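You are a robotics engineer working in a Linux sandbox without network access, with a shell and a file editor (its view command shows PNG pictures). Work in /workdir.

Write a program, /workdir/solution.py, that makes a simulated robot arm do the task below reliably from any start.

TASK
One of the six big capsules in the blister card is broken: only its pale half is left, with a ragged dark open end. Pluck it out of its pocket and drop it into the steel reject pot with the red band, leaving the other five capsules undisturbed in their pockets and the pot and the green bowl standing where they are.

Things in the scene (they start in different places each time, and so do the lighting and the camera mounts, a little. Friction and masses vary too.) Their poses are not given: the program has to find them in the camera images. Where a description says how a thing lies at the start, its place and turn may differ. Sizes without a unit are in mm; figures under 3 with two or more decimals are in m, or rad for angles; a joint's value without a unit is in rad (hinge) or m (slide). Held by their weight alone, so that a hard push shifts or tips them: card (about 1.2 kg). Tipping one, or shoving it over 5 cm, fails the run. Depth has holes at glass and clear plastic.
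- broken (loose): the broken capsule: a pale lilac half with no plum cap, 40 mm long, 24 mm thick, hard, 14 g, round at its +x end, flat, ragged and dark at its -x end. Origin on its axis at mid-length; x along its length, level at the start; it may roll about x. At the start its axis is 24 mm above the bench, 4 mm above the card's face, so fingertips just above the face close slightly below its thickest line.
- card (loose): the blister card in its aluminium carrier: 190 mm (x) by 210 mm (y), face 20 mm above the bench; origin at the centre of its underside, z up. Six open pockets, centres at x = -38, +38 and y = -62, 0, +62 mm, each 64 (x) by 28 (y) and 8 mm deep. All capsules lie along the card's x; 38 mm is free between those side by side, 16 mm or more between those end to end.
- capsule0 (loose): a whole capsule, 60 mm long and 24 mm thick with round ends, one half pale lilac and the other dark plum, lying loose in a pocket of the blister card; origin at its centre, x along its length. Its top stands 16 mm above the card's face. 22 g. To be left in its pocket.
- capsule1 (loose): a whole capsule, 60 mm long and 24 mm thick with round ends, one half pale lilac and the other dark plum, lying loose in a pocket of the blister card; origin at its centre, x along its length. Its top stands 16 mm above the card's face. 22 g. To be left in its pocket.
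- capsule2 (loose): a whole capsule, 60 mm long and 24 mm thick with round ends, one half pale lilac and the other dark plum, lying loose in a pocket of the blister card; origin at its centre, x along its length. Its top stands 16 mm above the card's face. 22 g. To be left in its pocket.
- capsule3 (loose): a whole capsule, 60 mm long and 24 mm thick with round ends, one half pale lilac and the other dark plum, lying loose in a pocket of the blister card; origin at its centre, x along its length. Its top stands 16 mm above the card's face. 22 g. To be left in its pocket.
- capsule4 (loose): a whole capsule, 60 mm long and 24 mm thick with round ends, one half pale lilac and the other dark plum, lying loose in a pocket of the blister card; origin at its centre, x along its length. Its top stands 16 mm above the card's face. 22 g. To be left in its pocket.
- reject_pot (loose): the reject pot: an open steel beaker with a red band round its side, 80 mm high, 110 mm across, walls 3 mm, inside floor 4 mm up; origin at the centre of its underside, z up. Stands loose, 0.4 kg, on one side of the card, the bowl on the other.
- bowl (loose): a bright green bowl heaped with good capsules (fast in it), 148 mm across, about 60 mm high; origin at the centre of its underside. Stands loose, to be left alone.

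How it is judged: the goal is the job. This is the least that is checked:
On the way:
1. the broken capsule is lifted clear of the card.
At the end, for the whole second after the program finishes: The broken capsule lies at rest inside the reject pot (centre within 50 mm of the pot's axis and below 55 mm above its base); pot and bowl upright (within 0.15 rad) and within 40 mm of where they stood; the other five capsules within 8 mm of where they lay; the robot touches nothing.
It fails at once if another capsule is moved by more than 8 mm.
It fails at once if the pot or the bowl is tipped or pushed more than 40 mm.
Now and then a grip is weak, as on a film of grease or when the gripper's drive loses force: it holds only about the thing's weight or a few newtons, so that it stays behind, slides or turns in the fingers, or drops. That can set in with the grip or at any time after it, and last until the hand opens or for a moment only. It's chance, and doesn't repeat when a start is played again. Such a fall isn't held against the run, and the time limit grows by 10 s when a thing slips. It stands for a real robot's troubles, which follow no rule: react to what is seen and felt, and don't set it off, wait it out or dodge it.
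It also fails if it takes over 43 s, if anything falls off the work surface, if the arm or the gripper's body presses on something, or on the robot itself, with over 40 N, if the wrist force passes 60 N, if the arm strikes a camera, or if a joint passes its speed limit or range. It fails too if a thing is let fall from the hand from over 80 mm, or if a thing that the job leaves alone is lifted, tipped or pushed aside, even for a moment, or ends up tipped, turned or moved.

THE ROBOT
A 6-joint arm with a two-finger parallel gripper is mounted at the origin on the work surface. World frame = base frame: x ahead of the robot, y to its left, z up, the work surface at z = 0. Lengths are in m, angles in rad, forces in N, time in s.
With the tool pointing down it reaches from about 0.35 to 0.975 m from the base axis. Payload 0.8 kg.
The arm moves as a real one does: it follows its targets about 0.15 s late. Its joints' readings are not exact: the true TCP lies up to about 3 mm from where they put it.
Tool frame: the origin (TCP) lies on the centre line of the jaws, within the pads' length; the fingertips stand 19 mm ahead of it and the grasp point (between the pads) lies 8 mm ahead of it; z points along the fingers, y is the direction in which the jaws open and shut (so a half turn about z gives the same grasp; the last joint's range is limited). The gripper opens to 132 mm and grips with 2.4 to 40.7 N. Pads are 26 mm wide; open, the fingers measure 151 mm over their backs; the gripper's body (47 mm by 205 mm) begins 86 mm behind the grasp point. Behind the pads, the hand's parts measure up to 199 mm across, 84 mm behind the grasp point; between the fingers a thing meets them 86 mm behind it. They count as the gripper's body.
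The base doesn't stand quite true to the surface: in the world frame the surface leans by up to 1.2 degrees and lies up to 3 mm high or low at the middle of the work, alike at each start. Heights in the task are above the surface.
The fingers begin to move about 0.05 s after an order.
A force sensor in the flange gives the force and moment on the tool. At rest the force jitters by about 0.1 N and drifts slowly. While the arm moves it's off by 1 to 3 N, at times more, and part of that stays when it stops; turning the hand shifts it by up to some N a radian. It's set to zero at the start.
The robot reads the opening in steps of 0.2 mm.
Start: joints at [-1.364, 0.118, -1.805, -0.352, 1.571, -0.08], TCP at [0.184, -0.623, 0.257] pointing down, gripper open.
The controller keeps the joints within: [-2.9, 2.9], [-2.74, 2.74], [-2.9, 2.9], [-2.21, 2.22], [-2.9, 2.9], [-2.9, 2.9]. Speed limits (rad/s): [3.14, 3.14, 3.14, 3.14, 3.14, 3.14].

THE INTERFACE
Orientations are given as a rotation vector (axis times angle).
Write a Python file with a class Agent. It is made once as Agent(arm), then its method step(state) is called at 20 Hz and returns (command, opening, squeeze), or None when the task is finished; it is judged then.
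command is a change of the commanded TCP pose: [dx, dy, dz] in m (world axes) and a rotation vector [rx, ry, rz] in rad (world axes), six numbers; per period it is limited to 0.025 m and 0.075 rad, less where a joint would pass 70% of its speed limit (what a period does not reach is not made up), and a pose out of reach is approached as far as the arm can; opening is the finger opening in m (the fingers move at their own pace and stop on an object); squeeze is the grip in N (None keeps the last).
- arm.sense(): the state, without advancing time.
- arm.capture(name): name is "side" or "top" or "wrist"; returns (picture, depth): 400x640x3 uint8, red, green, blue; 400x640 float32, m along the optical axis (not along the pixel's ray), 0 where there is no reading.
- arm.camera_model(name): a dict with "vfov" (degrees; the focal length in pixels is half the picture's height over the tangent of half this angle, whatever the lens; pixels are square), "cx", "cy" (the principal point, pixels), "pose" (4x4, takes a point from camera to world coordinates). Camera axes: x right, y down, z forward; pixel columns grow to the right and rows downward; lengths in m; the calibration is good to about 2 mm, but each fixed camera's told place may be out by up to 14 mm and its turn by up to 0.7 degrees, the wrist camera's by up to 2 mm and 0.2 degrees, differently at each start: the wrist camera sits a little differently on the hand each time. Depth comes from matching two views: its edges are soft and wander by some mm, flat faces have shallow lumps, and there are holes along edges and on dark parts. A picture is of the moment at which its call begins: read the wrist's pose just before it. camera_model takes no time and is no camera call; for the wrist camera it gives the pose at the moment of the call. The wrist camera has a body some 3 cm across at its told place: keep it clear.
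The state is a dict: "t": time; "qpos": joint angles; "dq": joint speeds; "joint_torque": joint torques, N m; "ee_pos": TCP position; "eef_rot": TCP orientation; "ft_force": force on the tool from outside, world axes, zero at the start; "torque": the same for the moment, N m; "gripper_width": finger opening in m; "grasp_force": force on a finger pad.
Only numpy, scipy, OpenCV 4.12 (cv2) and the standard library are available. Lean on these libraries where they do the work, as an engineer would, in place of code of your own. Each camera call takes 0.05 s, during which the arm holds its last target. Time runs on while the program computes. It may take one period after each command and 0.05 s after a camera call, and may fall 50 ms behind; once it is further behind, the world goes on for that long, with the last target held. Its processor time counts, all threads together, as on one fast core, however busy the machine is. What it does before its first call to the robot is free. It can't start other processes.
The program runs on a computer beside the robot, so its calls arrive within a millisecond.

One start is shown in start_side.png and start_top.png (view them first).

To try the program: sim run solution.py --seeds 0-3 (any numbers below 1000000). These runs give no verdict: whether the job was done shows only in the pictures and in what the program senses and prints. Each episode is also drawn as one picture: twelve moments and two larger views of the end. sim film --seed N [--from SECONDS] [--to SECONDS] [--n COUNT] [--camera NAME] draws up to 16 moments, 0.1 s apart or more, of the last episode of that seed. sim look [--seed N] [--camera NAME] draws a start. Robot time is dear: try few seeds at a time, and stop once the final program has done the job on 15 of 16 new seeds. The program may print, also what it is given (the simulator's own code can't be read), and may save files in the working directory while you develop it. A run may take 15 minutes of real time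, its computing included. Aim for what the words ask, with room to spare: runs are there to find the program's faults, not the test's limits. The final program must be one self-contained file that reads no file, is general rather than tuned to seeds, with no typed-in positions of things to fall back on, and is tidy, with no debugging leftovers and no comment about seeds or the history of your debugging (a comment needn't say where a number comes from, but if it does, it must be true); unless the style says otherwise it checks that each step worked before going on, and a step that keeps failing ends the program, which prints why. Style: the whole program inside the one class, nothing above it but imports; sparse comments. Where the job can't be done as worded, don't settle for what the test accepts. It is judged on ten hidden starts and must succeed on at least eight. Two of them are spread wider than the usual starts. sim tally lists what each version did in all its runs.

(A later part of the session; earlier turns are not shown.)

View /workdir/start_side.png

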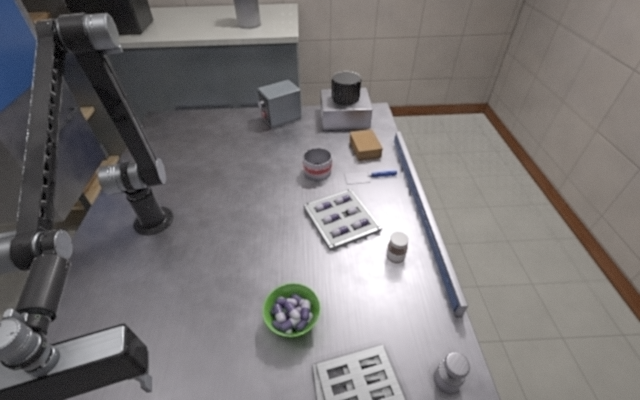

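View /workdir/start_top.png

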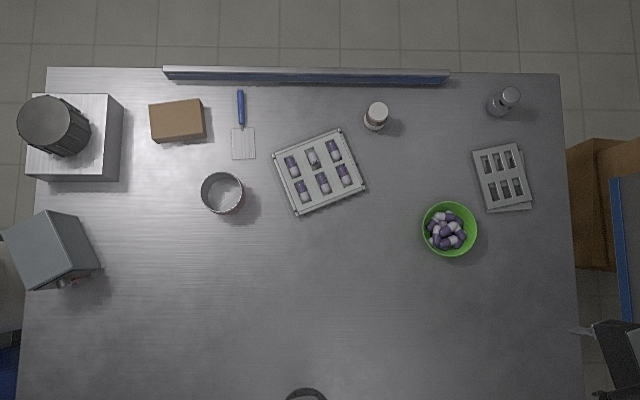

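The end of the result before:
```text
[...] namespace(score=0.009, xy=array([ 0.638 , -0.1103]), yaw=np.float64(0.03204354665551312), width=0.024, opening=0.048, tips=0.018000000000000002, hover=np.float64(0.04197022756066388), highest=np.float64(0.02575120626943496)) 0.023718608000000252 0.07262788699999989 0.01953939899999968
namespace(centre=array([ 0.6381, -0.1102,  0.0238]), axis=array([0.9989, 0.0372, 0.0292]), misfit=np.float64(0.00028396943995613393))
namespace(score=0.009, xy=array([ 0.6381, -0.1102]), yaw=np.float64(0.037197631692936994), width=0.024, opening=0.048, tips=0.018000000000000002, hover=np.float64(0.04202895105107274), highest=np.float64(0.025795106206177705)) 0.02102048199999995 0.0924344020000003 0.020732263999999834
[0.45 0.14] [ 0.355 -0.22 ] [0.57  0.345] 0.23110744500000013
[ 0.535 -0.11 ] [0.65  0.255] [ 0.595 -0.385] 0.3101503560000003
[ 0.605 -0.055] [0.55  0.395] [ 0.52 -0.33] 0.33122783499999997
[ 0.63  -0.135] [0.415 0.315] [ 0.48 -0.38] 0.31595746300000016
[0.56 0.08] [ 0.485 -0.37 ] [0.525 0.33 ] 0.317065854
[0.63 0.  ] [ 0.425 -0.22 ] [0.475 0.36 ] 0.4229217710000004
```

```bash
cd /workdir; cat solution.py dev_tail.py > dev.py; sim run dev.py --seeds 0-1; cat > showlog.py <<'E'
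import pickle,glob,sys,numpy as np
np.set_printoptions(precision=1,suppress=True,linewidth=200)
f=sorted(glob.glob('data/run_*'))[-1] if sys.argv[1]=='last' else f'data/run_{sys.argv[1]}.pkl'
d=pickle.load(open(f,'rb'))
for st,p,o,h in d['log']:
    if float(sys.argv[2])<=st['t']<=float(sys.argv[3]): print('%.2f'%st['t'],p*1e3,(st['ee_pos']-p)*1e3,'h %.1f'%(h*1e3),st['ft_force'],'o %.0f w %.1f f %.2f'%(o*1e3,st['gripper_width']*1e3,st['grasp_force']))
E
```

```text
seed 0: ran (28.63 s, 0.08 s of it while the program computed)
  peaks (forces smoothed over 0.04 s; joint_speed as a share of its limit): {'wrist_N': 2.88, 'joint_speed': 0.36}
  printed:
     t=9.53 broken (array([ 0.697 , -0.1029,  0.0236]), array([ 0.79, -0.61,  0.06]), np.float64(0.29))
     t=9.78 broken (array([ 0.6971, -0.103 ,  0.0237]), array([ 0.81, -0.59,  0.05]), np.float64(0.26))
     grasp {'score': 0.009, 'xy': [0.6971, -0.103], 'yaw': -0.6307, 'width': 0.024, 'opening': 0.048, 'tips': 0.018, 'hover': 0.0421, 'highest': 0.0257}
     t=15.68 pick True h 0.0190 w 0.0235 f 18.0 [-6.2 -0.4 -1.6] pot [0.406 0.315]
     t=24.48 broken (array([0.4149, 0.3086, 0.0158]), array([ 0.78, -0.62,  0.03]), np.float64(0.42))
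     t=24.73 broken (array([0.4144, 0.3088, 0.0158]), array([ 0.79, -0.61,  0.04]), np.float64(0.39))
    The broken capsule lies in the reject pot.
    Five whole capsules are on the card, within 0.8 mm of where they lay.
    end 27.28
    tag 1799216742968583192
seed 1: ran (21.45 s, 0.05 s of it while the program computed)
  peaks (forces smoothed over 0.04 s; joint_speed as a share of its limit): {'wrist_N': 5.43, 'joint_speed': 0.29}
  printed:
     t=6.60 broken (array([0.4197, 0.1201, 0.0238]), array([0.96, 0.28, 0.05]), np.float64(0.33))
     t=6.85 broken (array([0.4202, 0.1203, 0.0237]), array([0.97, 0.24, 0.02]), np.float64(0.34))
     grasp {'score': 0.009, 'xy': [0.4202, 0.1203], 'yaw': 0.2444, 'width': 0.024, 'opening': 0.048, 'tips': 0.018, 'hover': 0.0419, 'highest': 0.0257}
     t=10.80 pick True h 0.0192 w 0.0235 f 18.4 [ 2.2 10.4 -0. ] pot [ 0.367 -0.232]
     t=17.90 broken (array([ 0.368 , -0.2313,  0.0158]), array([0.97, 0.22, 0.04]), np.float64(0.32))
     t=18.15 broken (array([ 0.3682, -0.2312,  0.0158]), array([0.97, 0.23, 0.03]), np.float64(0.33))
    The broken capsule lies in the reject pot.
    Five whole capsules are on the card, within 0.7 mm of where they lay.
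    end 20.1
    tag 1799216742918852129
seed 0 drawn, picture: /workdir/pics/film_12_0.png
seed 1 drawn, picture: /workdir/pics/film_12_1.png
2 run
```

```bash
cd /workdir; python3 showlog.py 1799216742968583192 9.8 17; echo;  python3 showlog.py 1799216742918852129 8 11.6
```

View /workdir/pics/film_12_0.png

```text
9.88 [677.  -88.7 144.1] [-5.2  1.2  0.5] h 126.0 [-7.2 -1.  -1.7] o 48 w 132.0 f 0.00
9.93 [682.  -92.1 144. ] [-9.9  5.9  0.4] h 125.9 [-8.  -0.2 -1.4] o 48 w 127.5 f 0.00
9.98 [687.5 -96.  143.9] [-14.4  10.5   0.1] h 125.4 [-8.1 -0.2 -2. ] o 48 w 119.3 f 0.00
10.03 [692.5 -99.6 143.8] [-16.7  14.2  -0.1] h 125.1 [-7.7  1.2 -2.8] o 48 w 109.6 f 0.00
10.08 [ 695.9 -102.1  143.7] [-15.8  16.7   0.2] h 125.2 [-7.3  0.7 -1.6] o 48 w 99.7 f 0.00
10.13 [ 697.1 -103.   143.7] [-11.8  17.9   0.5] h 125.4 [-6.3  0.4 -3. ] o 48 w 89.5 f 0.00
10.18 [ 697.1 -103.   143.1] [-6.4 17.5  1.3] h 125.5 [-6.8  2.8 -1.6] o 48 w 79.1 f 0.00
10.23 [ 697.1 -103.   141.2] [-3.9  8.7  3. ] h 125.5 [-8.3  0.4 -1.3] o 48 w 68.9 f 0.00
10.28 [ 697.1 -103.   138.1] [-1.7  4.7  5.9] h 125.3 [-6.8 -0.4 -1.7] o 48 w 58.5 f 0.00
10.33 [ 697.1 -103.   134. ] [-0.6  1.6  9.6] h 124.9 [-6.1  0.4 -1.9] o 48 w 51.8 f 0.00
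10.38 [ 697.1 -103.   128.9] [-1.3 -4.8 13.3] h 123.6 [-7.1 -0.4 -1.8] o 48 w 49.3 f 0.00
10.43 [ 697.1 -103.   123. ] [-1.7 -7.6 16.7] h 121.1 [-6.9 -1.6 -1.8] o 48 w 48.4 f 0.00
10.48 [ 697.1 -103.   116.4] [-0.3 -5.2 20.6] h 118.4 [-6.8 -0.2 -1.4] o 48 w 48.1 f 0.00
10.53 [ 697.1 -103.   109.4] [ 2.1 -2.3 25.4] h 116.1 [-6.7 -0.7 -1.1] o 48 w 48.1 f 0.00
10.58 [ 697.1 -103.   102.2] [ 4.6 -0.  29.9] h 113.4 [-6.7 -0.5 -0.2] o 48 w 47.9 f 0.00
10.63 [ 697.1 -103.    95. ] [ 5.4  2.3 31.9] h 108.1 [-5.5 -2.  -0.4] o 48 w 47.9 f 0.00
10.68 [ 697.1 -103.    88.1] [ 4.8  5.7 30.8] h 100.1 [-5.6  1.1  0.7] o 48 w 47.9 f 0.00
10.73 [ 697.1 -103.    81.5] [ 2.6  2.7 28.3] h 91.1 [-6.5 -1.1 -2. ] o 48 w 47.9 f 0.00
10.78 [ 697.1 -103.    75.6] [ 1.  -0.2 25.8] h 82.8 [-8.5 -2.  -1.5] o 48 w 47.9 f 0.00
10.83 [ 697.1 -103.    70.5] [ 1.2  1.4 23.6] h 75.4 [-7.2  0.  -1.9] o 48 w 47.9 f 0.00
10.88 [ 697.1 -103.    66.4] [ 0.6 -1.1 21. ] h 68.6 [-6.7 -0.5 -0.7] o 48 w 47.9 f 0.00
10.93 [ 697.1 -103.    63.3] [-0.2 -2.8 17.5] h 62.1 [-6.8 -1.7 -2.5] o 48 w 47.9 f 0.00
10.98 [ 697.1 -103.    61.4] [-0.2 -1.  13.4] h 56.1 [-6.5 -0.7 -1.9] o 48 w 47.9 f 0.00
11.03 [ 697.1 -103.    60.8] [-0.5 -1.2  9. ] h 51.1 [-6.9 -0.8 -1.5] o 48 w 47.9 f 0.00
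11.08 [ 697.1 -103.    60.8] [-0.9 -2.4  5.2] h 47.4 [-7.1 -0.9 -2.9] o 48 w 47.9 f 0.00
11.13 [ 697.1 -103.    60.8] [-1.1 -2.9  2.6] h 44.8 [-7.3 -1.  -1.7] o 48 w 47.9 f 0.00
11.18 [ 697.1 -103.    60.8] [-0.9 -2.5  1.2] h 43.3 [-7.2 -0.1 -2.5] o 48 w 47.9 f 0.00
11.23 [ 697.1 -103.    60.8] [-0.7 -2.3  0.7] h 42.8 [-7.2  0.2 -1.9] o 48 w 47.9 f 0.00
11.28 [ 697.1 -103.    60.8] [-0.3 -2.1  0.7] h 42.9 [-7.5 -0.5 -1.9] o 48 w 47.9 f 0.00
11.33 [ 697.1 -103.    60.8] [-0.1 -2.   0.8] h 43.0 [-7.7 -0.4 -1.8] o 48 w 47.9 f 0.00
11.38 [ 697.1 -103.    60.8] [-0.1 -1.7  0.7] h 42.9 [-7.8 -0.4 -1.7] o 48 w 47.9 f 0.00
11.43 [ 697.1 -103.    60.8] [-0.1 -1.2  0.6] h 42.8 [-7.   0.  -2.1] o 48 w 47.9 f 0.00
11.48 [ 697.1 -103.    60.8] [-0.  -0.9  0.6] h 42.8 [-7.2 -0.2 -2.3] o 48 w 47.9 f 0.00
11.53 [ 697.1 -103.    60.8] [ 0.1 -0.5  0.7] h 42.8 [-7.3 -0.3 -1.2] o 48 w 47.9 f 0.00
11.58 [ 697.1 -103.    60.8] [ 0.1 -0.1  0.6] h 42.7 [-6.9 -0.2 -1.8] o 48 w 47.9 f 0.00
11.63 [ 697.1 -103.    60.8] [0.1 0.3 0.5] h 42.6 [-7.4 -0.5 -0.9] o 48 w 47.9 f 0.00
11.68 [ 697.1 -103.    60.8] [0.1 0.6 0.4] h 42.6 [-6.8 -0.4 -0.9] o 48 w 47.9 f 0.00
11.73 [ 697.1 -103.    60.8] [-0.1  1.   0.1] h 42.2 [-6.2 -0.7 -1.5] o 48 w 47.9 f 0.00
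11.78 [ 697.1 -103.    60.8] [-0.3  1.4 -0.1] h 42.0 [-6.3 -0.6 -1.6] o 48 w 47.9 f 0.00
11.83 [ 697.1 -103.    60.8] [-0.3  1.7 -0.1] h 42.0 [-6.9 -0.5 -1.9] o 48 w 47.9 f 0.00
11.88 [ 697.1 -103.    60.8] [-0.1  1.9  0. ] h 42.1 [-6.9 -0.7 -1.8] o 48 w 47.9 f 0.00
11.93 [ 697.1 -103.    60.8] [-0.1  2.2 -0. ] h 42.1 [-6.1 -0.5 -1.6] o 48 w 47.9 f 0.00
11.98 [ 697.1 -103.    60.8] [-0.2  2.5 -0.1] h 42.0 [-6.4 -0.5 -1.6] o 48 w 47.9 f 0.00
12.03 [ 697.1 -103.    60.8] [-0.1  2.8 -0.1] h 42.0 [-6.7 -0.9 -2.1] o 48 w 47.9 f 0.00
12.08 [ 697.1 -103.    60.8] [ 0.  3. -0.] h 42.1 [-6.8 -0.5 -1.6] o 48 w 47.9 f 0.00
12.13 [ 697.1 -103.    60.8] [ 0.   3.2 -0. ] h 42.1 [-6.9 -0.5 -1.9] o 48 w 47.9 f 0.00
12.18 [ 697.1 -103.    60.8] [-0.   3.5 -0.1] h 42.0 [-6.9 -0.3 -1.9] o 48 w 47.9 f 0.00
12.23 [ 697.1 -103.    60.8] [ 0.   3.7 -0.1] h 42.0 [-6.9 -0.1 -1.7] o 48 w 47.9 f 0.00
12.28 [ 697.2 -100.1   60.8] [ 0.  1. -0.] h 42.1 [-7.2 -0.3 -1.8] o 48 w 47.9 f 0.00
12.33 [ 697.2 -102.    60.8] [ 0.1  3.1 -0. ] h 42.0 [-7.   0.2 -1.1] o 48 w 47.9 f 0.00
12.38 [ 697.1 -103.    60.8] [ 0.1  4.3 -0.1] h 42.0 [-7.6  0.2 -1.2] o 48 w 47.9 f 0.00
12.43 [ 697.1 -103.    60.8] [ 0.2  4.5 -0.4] h 41.7 [-7.4  0.1 -1.5] o 48 w 47.9 f 0.00
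12.48 [ 697.1 -103.    60.8] [ 0.   4.7 -0.8] h 41.3 [-6.7  0.1 -1.2] o 48 w 47.9 f 0.00
12.53 [ 697.1 -103.    60.8] [ 0.1  5.1 -1. ] h 41.1 [-7.   0.9 -1.3] o 48 w 47.9 f 0.00
12.58 [ 697.1 -103.    60.8] [ 0.1  4.3 -0.9] h 41.1 [-6.5  0.4 -1.6] o 48 w 47.9 f 0.00
12.63 [ 697.1 -103.    60.8] [-0.4  1.7 -0.9] h 41.2 [-7.8  0.3 -0.8] o 48 w 47.9 f 0.00
12.68 [ 697.1 -103.    60.8] [-0.8 -0.5 -1. ] h 41.2 [-7.3 -0.9 -1.8] o 48 w 47.9 f 0.00
12.73 [ 697.1 -103.    60.8] [-0.9 -1.1 -1. ] h 41.1 [-7.3  0.  -1.5] o 48 w 47.9 f 0.00
12.78 [ 697.1 -103.    60.8] [-1.  -1.9 -1. ] h 41.2 [-6.9  0.4 -1.3] o 48 w 47.9 f 0.00
12.83 [ 697.1 -103.    60.8] [-1.  -2.6 -0.9] h 41.2 [-6.7 -0.1 -1.2] o 48 w 47.9 f 0.00
12.88 [ 697.1 -103.    60.8] [-1.2 -3.1 -1. ] h 41.2 [-7.   0.1 -1.3] o 48 w 47.9 f 0.00
12.93 [ 697.1 -103.    60.8] [-1.3 -3.5 -1. ] h 41.1 [-7.1 -0.2 -1.6] o 48 w 47.9 f 0.00
12.98 [ 697.1 -103.    60.8] [-1.2 -3.6 -1. ] h 41.2 [-6.8 -0.4 -1.2] o 48 w 47.9 f 0.00
13.03 [ 696.2 -105.8   60.1] [-0.3 -0.9 -0.2] h 41.2 [-6.6 -0.3 -1.3] o 48 w 47.9 f 0.00
13.08 [ 696.8 -104.    60.6] [-1.  -2.9 -0.8] h 41.2 [-6.4 -0.1 -1.1] o 48 w 47.9 f 0.00
13.13 [ 697.1 -103.    60.8] [-1.3 -3.8 -1. ] h 41.2 [-6.8 -0.1 -1.1] o 48 w 47.9 f 0.00
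13.18 [ 697.1 -103.    60.8] [-1.2 -3.6 -1. ] h 41.2 [-6.8  0.1 -1.3] o 48 w 47.9 f 0.00
13.23 [ 697.1 -103.    60.8] [-1.2 -3.4 -0.9] h 41.2 [-6.7 -0.2 -1.5] o 48 w 47.9 f 0.00
13.28 [ 697.1 -103.    60.8] [-1.2 -3.2 -1. ] h 41.2 [-7.1 -0.9 -1.7] o 48 w 47.9 f 0.00
13.33 [ 697.1 -103.    60.8] [-1.1 -2.6 -1. ] h 41.1 [-7.6 -0.2 -1.6] o 48 w 47.9 f 0.00
13.38 [ 697.1 -103.    60.8] [-1.1 -2.1 -1.1] h 41.1 [-7.1 -0.2 -1.8] o 48 w 47.9 f 0.00
13.43 [ 697.1 -103.    60.8] [-1.  -1.6 -1.1] h 41.1 [-7.9  0.4 -1.2] o 48 w 47.9 f 0.00
13.48 [ 697.1 -103.    60.8] [-1.  -1.3 -1.1] h 41.0 [-7.9  0.4 -1.6] o 48 w 47.9 f 0.00
13.53 [ 697.1 -103.    60.8] [-1.  -1.1 -1.1] h 41.0 [-7.4  0.5 -1.7] o 48 w 47.9 f 0.00
13.58 [ 697.1 -103.    60.8] [-1.  -0.7 -1.1] h 41.0 [-7.2 -0.1 -1.4] o 48 w 47.9 f 0.00
13.63 [ 697.1 -103.    60.8] [-0.9 -0.4 -1.1] h 41.0 [-7.2 -0.5 -1.7] o 48 w 47.9 f 0.00
13.68 [ 697.1 -103.    60.8] [-0.9 -0.2 -1.1] h 41.0 [-7.  -0.3 -1.7] o 48 w 47.9 f 0.00
13.73 [ 697.1 -103.    60.8] [-0.5 -0.  -0.8] h 41.3 [-6.7 -0.2 -1.6] o 48 w 47.9 f 0.00
13.78 [ 697.1 -103.    60.8] [-0.   0.  -0.3] h 41.8 [-6.8  0.  -1.3] o 48 w 47.9 f 0.00
13.83 [ 697.1 -103.    60.8] [0.3 0.1 0. ] h 42.1 [-7.5 -0.4 -1.6] o 48 w 47.9 f 0.00
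13.88 [ 697.1 -103.    60.8] [0.4 0.2 0.1] h 42.2 [-7.  -0.  -1.7] o 48 w 47.9 f 0.00
13.93 [ 697.1 -103.    60.8] [0.4 0.2 0.1] h 42.2 [-7.2  0.3 -1.1] o 48 w 47.9 f 0.00
13.98 [ 697.1 -103.    58.8] [0.5 0.3 2.1] h 42.2 [-7.4  0.2 -1. ] o 48 w 47.9 f 0.00
14.03 [ 697.1 -103.    56.8] [0.6 0.3 4.2] h 42.3 [-7.4  0.5 -1.2] o 48 w 47.9 f 0.00
14.08 [ 697.1 -103.    54.8] [0.6 0.3 6.3] h 42.4 [-7.3  0.2 -1.2] o 48 w 47.9 f 0.00
14.13 [ 697.1 -103.    52.8] [0.6 0.3 8.2] h 42.3 [-7.5  0.3 -1.5] o 48 w 47.9 f 0.00
14.18 [ 697.1 -103.    50.8] [1.3 0.2 9.8] h 41.9 [-7.  -0.2 -0.8] o 48 w 47.9 f 0.00
14.23 [ 697.1 -103.    48.8] [ 1.6  0.1 10.4] h 40.5 [-7.7 -0.2 -1. ] o 48 w 47.9 f 0.00
14.28 [ 697.1 -103.    47. ] [ 1.7  0.  10.3] h 38.6 [-7.1 -0.3 -1.5] o 48 w 47.9 f 0.00
14.33 [ 697.1 -103.    45.5] [ 2.  -0.   9.8] h 36.6 [-7.1 -0.4 -1.4] o 48 w 47.9 f 0.00
14.38 [ 697.1 -103.    44.4] [ 2.4 -0.1  9.2] h 34.9 [-7.  -0.9 -1.4] o 48 w 47.9 f 0.00
14.43 [ 697.1 -103.    43.4] [ 2.7 -0.2  8.5] h 33.2 [-6.9 -0.7 -2.3] o 48 w 47.9 f 0.00
14.48 [ 697.1 -103.    42.7] [ 2.8 -0.2  7.5] h 31.4 [-7.1 -0.2 -1.2] o 48 w 47.9 f 0.00
14.53 [ 697.1 -103.    42.1] [ 2.9 -0.2  6.7] h 30.0 [-6.8 -0.1 -1. ] o 48 w 47.9 f 0.00
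14.58 [ 697.1 -103.    41.5] [ 3.2 -0.2  6.2] h 29.0 [-6.8 -0.  -2.3] o 48 w 47.9 f 0.00
14.63 [ 697.1 -103.    40.9] [ 3.4 -0.3  6.1] h 28.2 [-7.  -0.8 -1.9] o 48 w 47.9 f 0.00
14.68 [ 697.1 -103.    40.3] [ 3.5 -0.3  6. ] h 27.5 [-7.2  0.2 -2. ] o 48 w 47.9 f 0.00
14.73 [ 697.1 -103.    39.7] [ 3.6 -0.3  5.9] h 26.9 [-6.9 -0.2 -1.4] o 48 w 47.9 f 0.00
14.78 [ 697.1 -103.    39.1] [ 3.3 -0.3  5.6] h 26.0 [-6.9 -0.1 -1. ] o 48 w 47.9 f 0.00
14.83 [ 697.1 -103.    38.5] [ 2.7 -0.1  5. ] h 24.7 [-7.5 -0.4 -1.6] o 48 w 47.9 f 0.00
14.88 [ 697.1 -103.    37.9] [2.1 0.  4.3] h 23.5 [-7.  -0.9 -2. ] o 48 w 47.9 f 0.00
14.93 [ 697.1 -103.    37.3] [1.7 0.1 4. ] h 22.5 [-6.8 -0.3 -1.8] o 48 w 47.9 f 0.00
14.98 [ 697.1 -103.    36.7] [1.5 0.1 3.8] h 21.8 [-7.4  0.1 -1.8] o 48 w 47.9 f 0.00
15.03 [ 697.1 -103.    36.7] [1.4 0.2 3.1] h 21.1 [-7.  -0.5 -1.3] o 48 w 47.9 f 0.00
15.08 [ 697.1 -103.    36.7] [1.3 0.2 2.4] h 20.3 [-7.5  0.3 -1.1] o 48 w 47.9 f 0.00
15.13 [ 697.1 -103.    36.7] [1.1 0.3 1.7] h 19.6 [-7.8 -0.1 -1.2] o 48 w 47.9 f 0.00
15.18 [ 697.1 -103.    36.7] [0.9 0.3 1.2] h 19.2 [-7.5 -0.1 -1.3] o 48 w 47.9 f 0.00
15.23 [ 697.1 -103.    36.7] [0.9 0.3 1. ] h 19.0 [-6.9 -0.9 -1.3] o 48 w 47.9 f 0.00
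15.28 [ 697.1 -103.    36.7] [1.  0.3 1.1] h 19.1 [-6.9 -0.4 -1.2] o 0 w 47.9 f 0.00
15.33 [ 697.1 -103.    36.7] [1.  0.3 1.1] h 19.1 [-7.  -0.4 -1.3] o 0 w 47.9 f 0.00
15.38 [ 697.1 -103.    36.7] [1.  0.3 1.1] h 19.1 [-7.4 -0.8 -1.5] o 0 w 43.6 f 0.00
15.43 [ 697.1 -103.    36.7] [1.  0.3 1. ] h 19.0 [-7.2 -0.4 -1.4] o 0 w 35.3 f 0.00
15.48 [ 697.1 -103.    36.7] [0.9 0.2 1.1] h 19.0 [-7.7 -0.5 -1.1] o 0 w 25.8 f 0.00
15.53 [ 697.1 -103.    36.7] [1.  0.3 1.1] h 19.0 [-7.2 -0.7 -1.6] o 0 w 23.5 f 17.98
15.58 [ 697.1 -103.    36.7] [1.  0.3 1.1] h 19.1 [-6.9 -0.8 -1.6] o 0 w 23.5 f 17.98
15.63 [ 697.1 -103.    36.7] [1.  0.3 1.1] h 19.1 [-6.6 -0.6 -1.7] o 0 w 23.5 f 17.98
15.68 [ 697.1 -103.    37.2] [1.  0.3 0.6] h 19.0 [-6.2 -0.4 -1.6] o 0 w 23.5 f 17.98
15.73 [ 697.1 -103.    38.7] [ 1.   0.3 -0.9] h 19.0 [-6.6 -0.4 -1.5] o 0 w 23.5 f 17.98
15.78 [ 697.1 -103.    41.1] [ 1.   0.3 -3.4] h 19.1 [-6.4 -0.4 -1.6] o 0 w 23.5 f 17.98
15.83 [ 697.1 -103.    44.5] [ 1.   0.3 -6.7] h 19.1 [-6.7 -0.3 -1.5] o 0 w 23.5 f 17.98
15.88 [ 697.1 -103.    48.7] [  0.9   0.3 -10.9] h 19.0 [-6.4 -0.5 -1.5] o 0 w 23.5 f 17.98
15.93 [ 697.1 -103.    53.7] [  0.6   0.3 -15.9] h 19.0 [-5.9  0.1 -1. ] o 0 w 23.5 f 17.98
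15.98 [ 697.1 -103.    59.3] [ -1.1   0.6 -21.5] h 19.2 [-6.8  0.2 -2.1] o 0 w 23.5 f 17.98
16.03 [ 697.1 -103.    65.6] [ -2.7   1.1 -26.3] h 20.6 [-6.4 -0.4 -2.5] o 0 w 23.5 f 17.98
16.08 [ 697.1 -103.    72.3] [ -2.6   1.3 -28.5] h 25.1 [-6.1 -0.3 -2.6] o 0 w 23.5 f 17.98
16.13 [ 697.1 -103.    79.3] [ -2.3   1.  -29.3] h 31.3 [-6.5 -0.4 -2.3] o 0 w 23.5 f 17.98
16.18 [ 697.1 -103.    86.5] [ -3.1   1.1 -30.7] h 37.2 [-6.8 -1.  -1.2] o 0 w 23.5 f 17.98
16.23 [ 697.1 -103.    93.8] [ -4.1   1.5 -32.3] h 42.9 [-7.2 -0.2 -2.5] o 0 w 23.5 f 17.98
16.28 [ 697.1 -103.   101.1] [ -4.1   1.6 -32.5] h 49.9 [-7.7 -0.6 -3. ] o 0 w 23.5 f 17.98
16.33 [ 697.1 -103.   108.1] [ -2.9   1.2 -31. ] h 58.4 [-6.7 -0.2 -1.8] o 0 w 23.5 f 17.98
16.38 [ 697.1 -103.   114.8] [ -1.5   0.8 -28.5] h 67.6 [-7.7 -1.1 -2.3] o 0 w 23.5 f 17.98
16.43 [ 697.1 -103.   121. ] [ -0.4   0.7 -26.1] h 76.3 [-7.8 -1.9 -1.2] o 0 w 23.5 f 17.98
16.48 [ 697.1 -103.   126.7] [  0.1   0.5 -23.8] h 84.2 [-6.7 -0.2 -2.5] o 0 w 23.5 f 17.98
16.53 [ 697.1 -103.   131.7] [  0.3   0.4 -21.6] h 91.4 [-7.5  0.5 -1.1] o 0 w 23.5 f 17.98
16.58 [ 697.1 -103.   135.9] [  0.4   0.4 -19.2] h 98.0 [-7.6 -0.2 -2.2] o 0 w 23.5 f 17.98
16.63 [ 697.1 -103.   139.3] [  0.6   0.4 -16.4] h 104.2 [-6.9  0.3 -2.1] o 0 w 23.5 f 17.98
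16.68 [ 697.1 -103.   141.7] [  0.7   0.4 -13.2] h 109.8 [-8.1  0.1 -1.7] o 0 w 23.5 f 17.98
16.73 [ 697.1 -103.   143.2] [ 0.8  0.3 -9.9] h 114.6 [-6.8  0.6 -1.1] o 0 w 23.5 f 17.98
16.78 [ 697.1 -103.   143.7] [ 0.9  0.3 -6.4] h 118.6 [-7.2 -0.4 -1.9] o 0 w 23.5 f 17.98
16.83 [ 697.1 -102.8  143.7] [ 1.   0.2 -3.4] h 121.6 [-6.8  0.2 -1.4] o 0 w 23.5 f 17.98
16.88 [ 697.  -102.2  143.7] [ 1.1 -0.5 -1.3] h 123.7 [-6.  -0.8 -1.2] o 0 w 23.5 f 17.98
16.93 [ 696.8 -101.2  143.7] [ 1.2 -1.5 -0.1] h 124.9 [-6.4 -0.9 -1.9] o 0 w 23.5 f 17.98
16.98 [696.6 -99.9 143.7] [ 1.2 -2.8  0.2] h 125.2 [-6.5 -0.4 -1.5] o 0 w 23.5 f 17.98

8.00 [420.2 120.3  60.6] [ 5.  -1.3 21.7] h 66.1 [ 0.7 10.9 -0.3] o 48 w 47.9 f 0.00
8.05 [420.2 120.3  58.7] [ 5.  -1.4 17.9] h 60.4 [ 0.2 11.4 -1.5] o 48 w 47.9 f 0.00
8.10 [420.2 120.3  58.1] [ 5.  -1.3 13.7] h 55.6 [ 0.8 10.3 -0.3] o 48 w 47.9 f 0.00
8.15 [420.2 120.3  58.1] [ 4.9 -1.4  9.9] h 51.8 [ 1.7 10.3 -0.4] o 48 w 47.9 f 0.00
8.20 [420.2 120.3  58.1] [ 4.4 -1.5  6.7] h 48.6 [ 1.5 11.4 -1.4] o 48 w 47.9 f 0.00
8.25 [420.2 120.3  58.1] [ 3.4 -1.8  4.3] h 46.2 [ 0.3 10.6 -1. ] o 48 w 47.9 f 0.00
8.30 [420.2 120.3  58.1] [ 2.7 -2.   2.8] h 44.7 [ 0.9 10.1 -0.2] o 48 w 47.9 f 0.00
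8.35 [420.2 120.3  58.1] [ 2.3 -1.8  2.1] h 44.1 [ 1.1  9.8 -0.7] o 48 w 47.9 f 0.00
8.40 [420.2 120.3  58.1] [ 1.9 -1.5  1.8] h 43.7 [ 1.7 10.3 -0.4] o 48 w 47.9 f 0.00
8.45 [420.2 120.3  58.1] [ 1.4 -1.2  1.3] h 43.2 [ 1.6 10.6 -1.2] o 48 w 47.9 f 0.00
8.50 [420.2 120.3  58.1] [ 0.8 -1.1  0.9] h 42.8 [ 1.7 10.3 -0.5] o 48 w 47.9 f 0.00
8.55 [420.2 120.3  58.1] [ 0.5 -0.9  0.7] h 42.6 [ 1.2 10.6 -0.3] o 48 w 47.9 f 0.00
8.60 [420.2 120.3  58.1] [ 0.3 -0.8  0.5] h 42.4 [ 1.  10.8 -0.8] o 48 w 47.9 f 0.00
8.65 [420.2 120.3  58.1] [ 0.1 -0.7  0.4] h 42.3 [ 1.1 10.4 -0.7] o 48 w 47.9 f 0.00
8.70 [420.2 120.3  58.1] [-0.1 -0.6  0.2] h 42.2 [ 1.  10.3 -0.6] o 48 w 47.9 f 0.00
8.75 [420.2 120.3  58.1] [-0.2 -0.6  0.1] h 42.1 [ 1.4 10.3 -0.5] o 48 w 47.9 f 0.00
8.80 [420.2 120.3  58.1] [-0.3 -0.6  0.1] h 42.0 [ 1.  10.5 -0.9] o 48 w 47.9 f 0.00
8.85 [420.2 120.3  56.1] [-0.4 -0.5  2. ] h 41.9 [ 1.3 10.6 -0.6] o 48 w 47.9 f 0.00
8.90 [420.2 120.3  54.1] [-0.4 -0.5  4. ] h 41.9 [ 1.2 10.5 -0.1] o 48 w 47.9 f 0.00
8.95 [420.2 120.3  52.1] [-0.2 -0.4  5.8] h 41.7 [ 1.  10.5 -0.7] o 48 w 47.9 f 0.00
9.00 [420.2 120.3  50.1] [ 0.  -0.4  6.9] h 40.8 [ 1.4 10.2 -0.5] o 48 w 47.9 f 0.00
9.05 [420.2 120.3  48.1] [-0.2 -0.4  7.2] h 39.1 [ 2.1 10.3 -0.7] o 48 w 47.9 f 0.00
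9.10 [420.2 120.3  46.1] [-0.5 -0.4  7.1] h 37.1 [ 1.   9.8 -0.8] o 48 w 47.9 f 0.00
9.15 [420.2 120.3  44.3] [-0.7 -0.5  6.9] h 35.0 [ 1.7 10.1  0.1] o 48 w 47.9 f 0.00
9.20 [420.2 120.3  42.9] [-0.6 -0.5  6.4] h 33.1 [ 1.7 10.7 -0.1] o 48 w 47.9 f 0.00
9.25 [420.2 120.3  41.8] [-0.6 -0.5  5.6] h 31.2 [ 1.8 10.8 -0.5] o 48 w 47.9 f 0.00
9.30 [420.2 120.3  40.8] [-0.6 -0.5  4.6] h 29.3 [ 1.6 11.1 -0.6] o 48 w 47.9 f 0.00
9.35 [420.2 120.3  40.1] [-0.8 -0.5  3.7] h 27.6 [ 1.  10.1 -0.5] o 48 w 47.9 f 0.00
9.40 [420.2 120.3  39.5] [-0.7 -0.5  3. ] h 26.3 [ 1.  10.5 -1.4] o 48 w 47.9 f 0.00
9.45 [420.2 120.3  38.9] [-0.6 -0.5  2.5] h 25.3 [ 1.3 10.2 -0.6] o 48 w 47.9 f 0.00
9.50 [420.2 120.3  38.3] [-0.6 -0.5  2.3] h 24.4 [ 1.5 10.3 -0.8] o 48 w 47.9 f 0.00
9.55 [420.2 120.3  37.7] [-0.5 -0.5  2.2] h 23.7 [ 1.6 10.8 -0.4] o 48 w 47.9 f 0.00
9.60 [420.2 120.3  37.1] [-0.5 -0.4  2.2] h 23.1 [ 1.4 10.8 -0.2] o 48 w 47.9 f 0.00
9.65 [420.2 120.3  36.5] [-0.5 -0.5  2.2] h 22.5 [ 1.6 10.2 -0.3] o 48 w 47.9 f 0.00
9.70 [420.2 120.3  35.9] [-0.5 -0.5  2.2] h 21.9 [ 1.6 10.6 -0.1] o 48 w 47.9 f 0.00
9.75 [420.2 120.3  35.3] [-0.5 -0.4  2.2] h 21.3 [ 1.1 10.6  0.3] o 48 w 47.9 f 0.00
9.80 [420.2 120.3  34.7] [-0.5 -0.5  2.1] h 20.7 [ 0.5 10.   0.1] o 48 w 47.9 f 0.00
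9.85 [420.2 120.3  34.2] [-0.5 -0.4  2.1] h 20.1 [ 0.7 10.2 -0.3] o 48 w 47.9 f 0.00
9.90 [420.2 120.3  34.2] [-0.5 -0.5  1.5] h 19.5 [ 0.7 10.2 -0.8] o 48 w 47.9 f 0.00
9.95 [420.2 120.3  34.2] [-0.4 -0.5  1.2] h 19.2 [ 0.1  9.9 -0.3] o 48 w 47.9 f 0.18
10.00 [420.2 120.3  34.7] [ 0.1 -0.3  0.6] h 19.1 [-3.5  9.3  7. ] o 48 w 47.9 f 4.40
10.05 [420.2 120.3  35.8] [ 0.3 -0.2 -0.5] h 19.1 [-1.6  9.8  5.7] o 48 w 47.9 f 3.17
10.10 [420.2 120.3  36.3] [ 0.4 -0.2 -1. ] h 19.1 [-1.2  9.7  3.9] o 48 w 47.9 f 2.38
10.15 [420.2 120.3  36.3] [ 0.4 -0.2 -1. ] h 19.1 [-1.1  9.6  4.7] o 48 w 47.9 f 2.61
10.20 [420.2 120.3  36.3] [ 0.4 -0.2 -1. ] h 19.1 [-0.7  9.4  5.4] o 48 w 47.9 f 2.88
10.25 [420.2 120.3  36.3] [ 0.4 -0.2 -1. ] h 19.1 [-0.1  9.5  4.3] o 48 w 47.9 f 2.53
10.30 [420.2 120.3  36.3] [ 0.4 -0.2 -1. ] h 19.1 [ 1.4 10.   2.8] o 48 w 47.9 f 1.78
10.35 [420.2 120.3  36.3] [ 0.4 -0.2 -1. ] h 19.2 [ 2.6 10.1  1.4] o 48 w 47.9 f 0.95
10.40 [420.2 120.3  36.3] [ 0.2 -0.3 -1. ] h 19.2 [ 3.2 10.7  1. ] o 0 w 47.9 f 0.87
10.45 [420.2 120.3  36.3] [ 0.  -0.3 -1. ] h 19.2 [ 3.  10.9  1.4] o 0 w 47.9 f 0.79
10.50 [420.2 120.3  36.3] [-0.3 -0.4 -1. ] h 19.2 [ 1.8 10.6  2.4] o 0 w 43.6 f 1.44
10.55 [420.2 120.3  36.3] [-0.6 -0.5 -1. ] h 19.2 [ 1.8 10.6  1.5] o 0 w 35.3 f 1.11
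10.60 [420.2 120.3  36.3] [-0.7 -0.5 -1. ] h 19.2 [ 2.  10.4  1.1] o 0 w 25.8 f 0.98
10.65 [420.2 120.3  36.3] [-0.8 -0.5 -0.9] h 19.2 [ 2.3 10.7  0.2] o 0 w 23.7 f 18.24
10.70 [420.2 120.3  36.3] [-0.9 -0.6 -0.9] h 19.2 [ 2.3 10.5  0. ] o 0 w 23.5 f 18.36
10.75 [420.2 120.3  36.3] [-1.  -0.6 -0.9] h 19.2 [ 2.5 10.6  0. ] o 0 w 23.5 f 18.42
10.80 [420.2 120.3  36.9] [-1.2 -0.6 -1.5] h 19.2 [ 2.2 10.4 -0. ] o 0 w 23.5 f 18.38
10.85 [420.2 120.3  38.4] [-1.3 -0.7 -3.1] h 19.2 [ 1.5 10.7  0.9] o 0 w 24.0 f 5.01
10.90 [420.2 120.3  41.1] [-1.5 -0.7 -5.7] h 19.2 [ 2.1 10.5  0.5] o 0 w 24.0 f 2.31
10.95 [420.2 120.3  44.6] [-2.1 -0.8 -9.2] h 19.2 [ 1.8 10.8 -0.4] o 0 w 24.0 f 1.84
11.00 [420.2 120.3  49.1] [ -3.1  -0.9 -13.4] h 19.6 [ 1.5  9.9 -1.5] o 0 w 24.0 f 1.97
11.05 [420.2 120.3  54.4] [ -3.4  -1.  -17. ] h 21.3 [ 1.  10.6 -1. ] o 0 w 24.0 f 2.02
11.10 [420.2 120.3  60.4] [ -3.4  -1.  -20. ] h 24.2 [ 1.2 10.4 -1.2] o 0 w 24.0 f 2.03
11.15 [420.2 120.3  67. ] [ -4.3  -1.3 -23.4] h 27.4 [ 2.  10.  -1.7] o 0 w 24.0 f 2.03
11.20 [420.2 120.3  74. ] [ -5.9  -1.6 -27.1] h 30.8 [ 1.  10.2 -1.1] o 0 w 24.0 f 2.03
11.25 [420.2 120.3  81.3] [ -7.2  -1.7 -30.2] h 35.0 [ 1.7 10.6 -1.5] o 0 w 24.0 f 2.03
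11.30 [420.2 120.3  88.8] [ -7.7  -1.8 -32.2] h 40.5 [ 0.9 11.2 -1.6] o 0 w 24.0 f 2.03
11.35 [420.2 120.3  96.2] [ -7.5  -1.7 -33.1] h 47.1 [ 2.1 11.3 -2. ] o 0 w 24.0 f 2.03
11.40 [420.2 120.3 103.5] [ -7.2  -1.7 -33.3] h 54.1 [ 1.7  9.9 -2.2] o 0 w 24.0 f 2.03
11.45 [420.2 120.3 110.5] [ -7.1  -1.7 -33.2] h 61.2 [ 1.9  9.8 -1.5] o 0 w 24.0 f 2.03
11.50 [420.2 120.3 117.1] [ -7.1  -1.7 -32.7] h 68.3 [ 1.1 10.2 -1.6] o 0 w 24.0 f 2.03
11.55 [420.2 120.3 123.1] [ -7.   -1.6 -31.5] h 75.5 [ 1.3 10.1 -0.3] o 0 w 24.0 f 2.03
11.60 [420.2 120.3 128.4] [ -6.9  -1.6 -29.7] h 82.6 [ 0.1 10.6 -1.6] o 0 w 24.0 f 2.03
```

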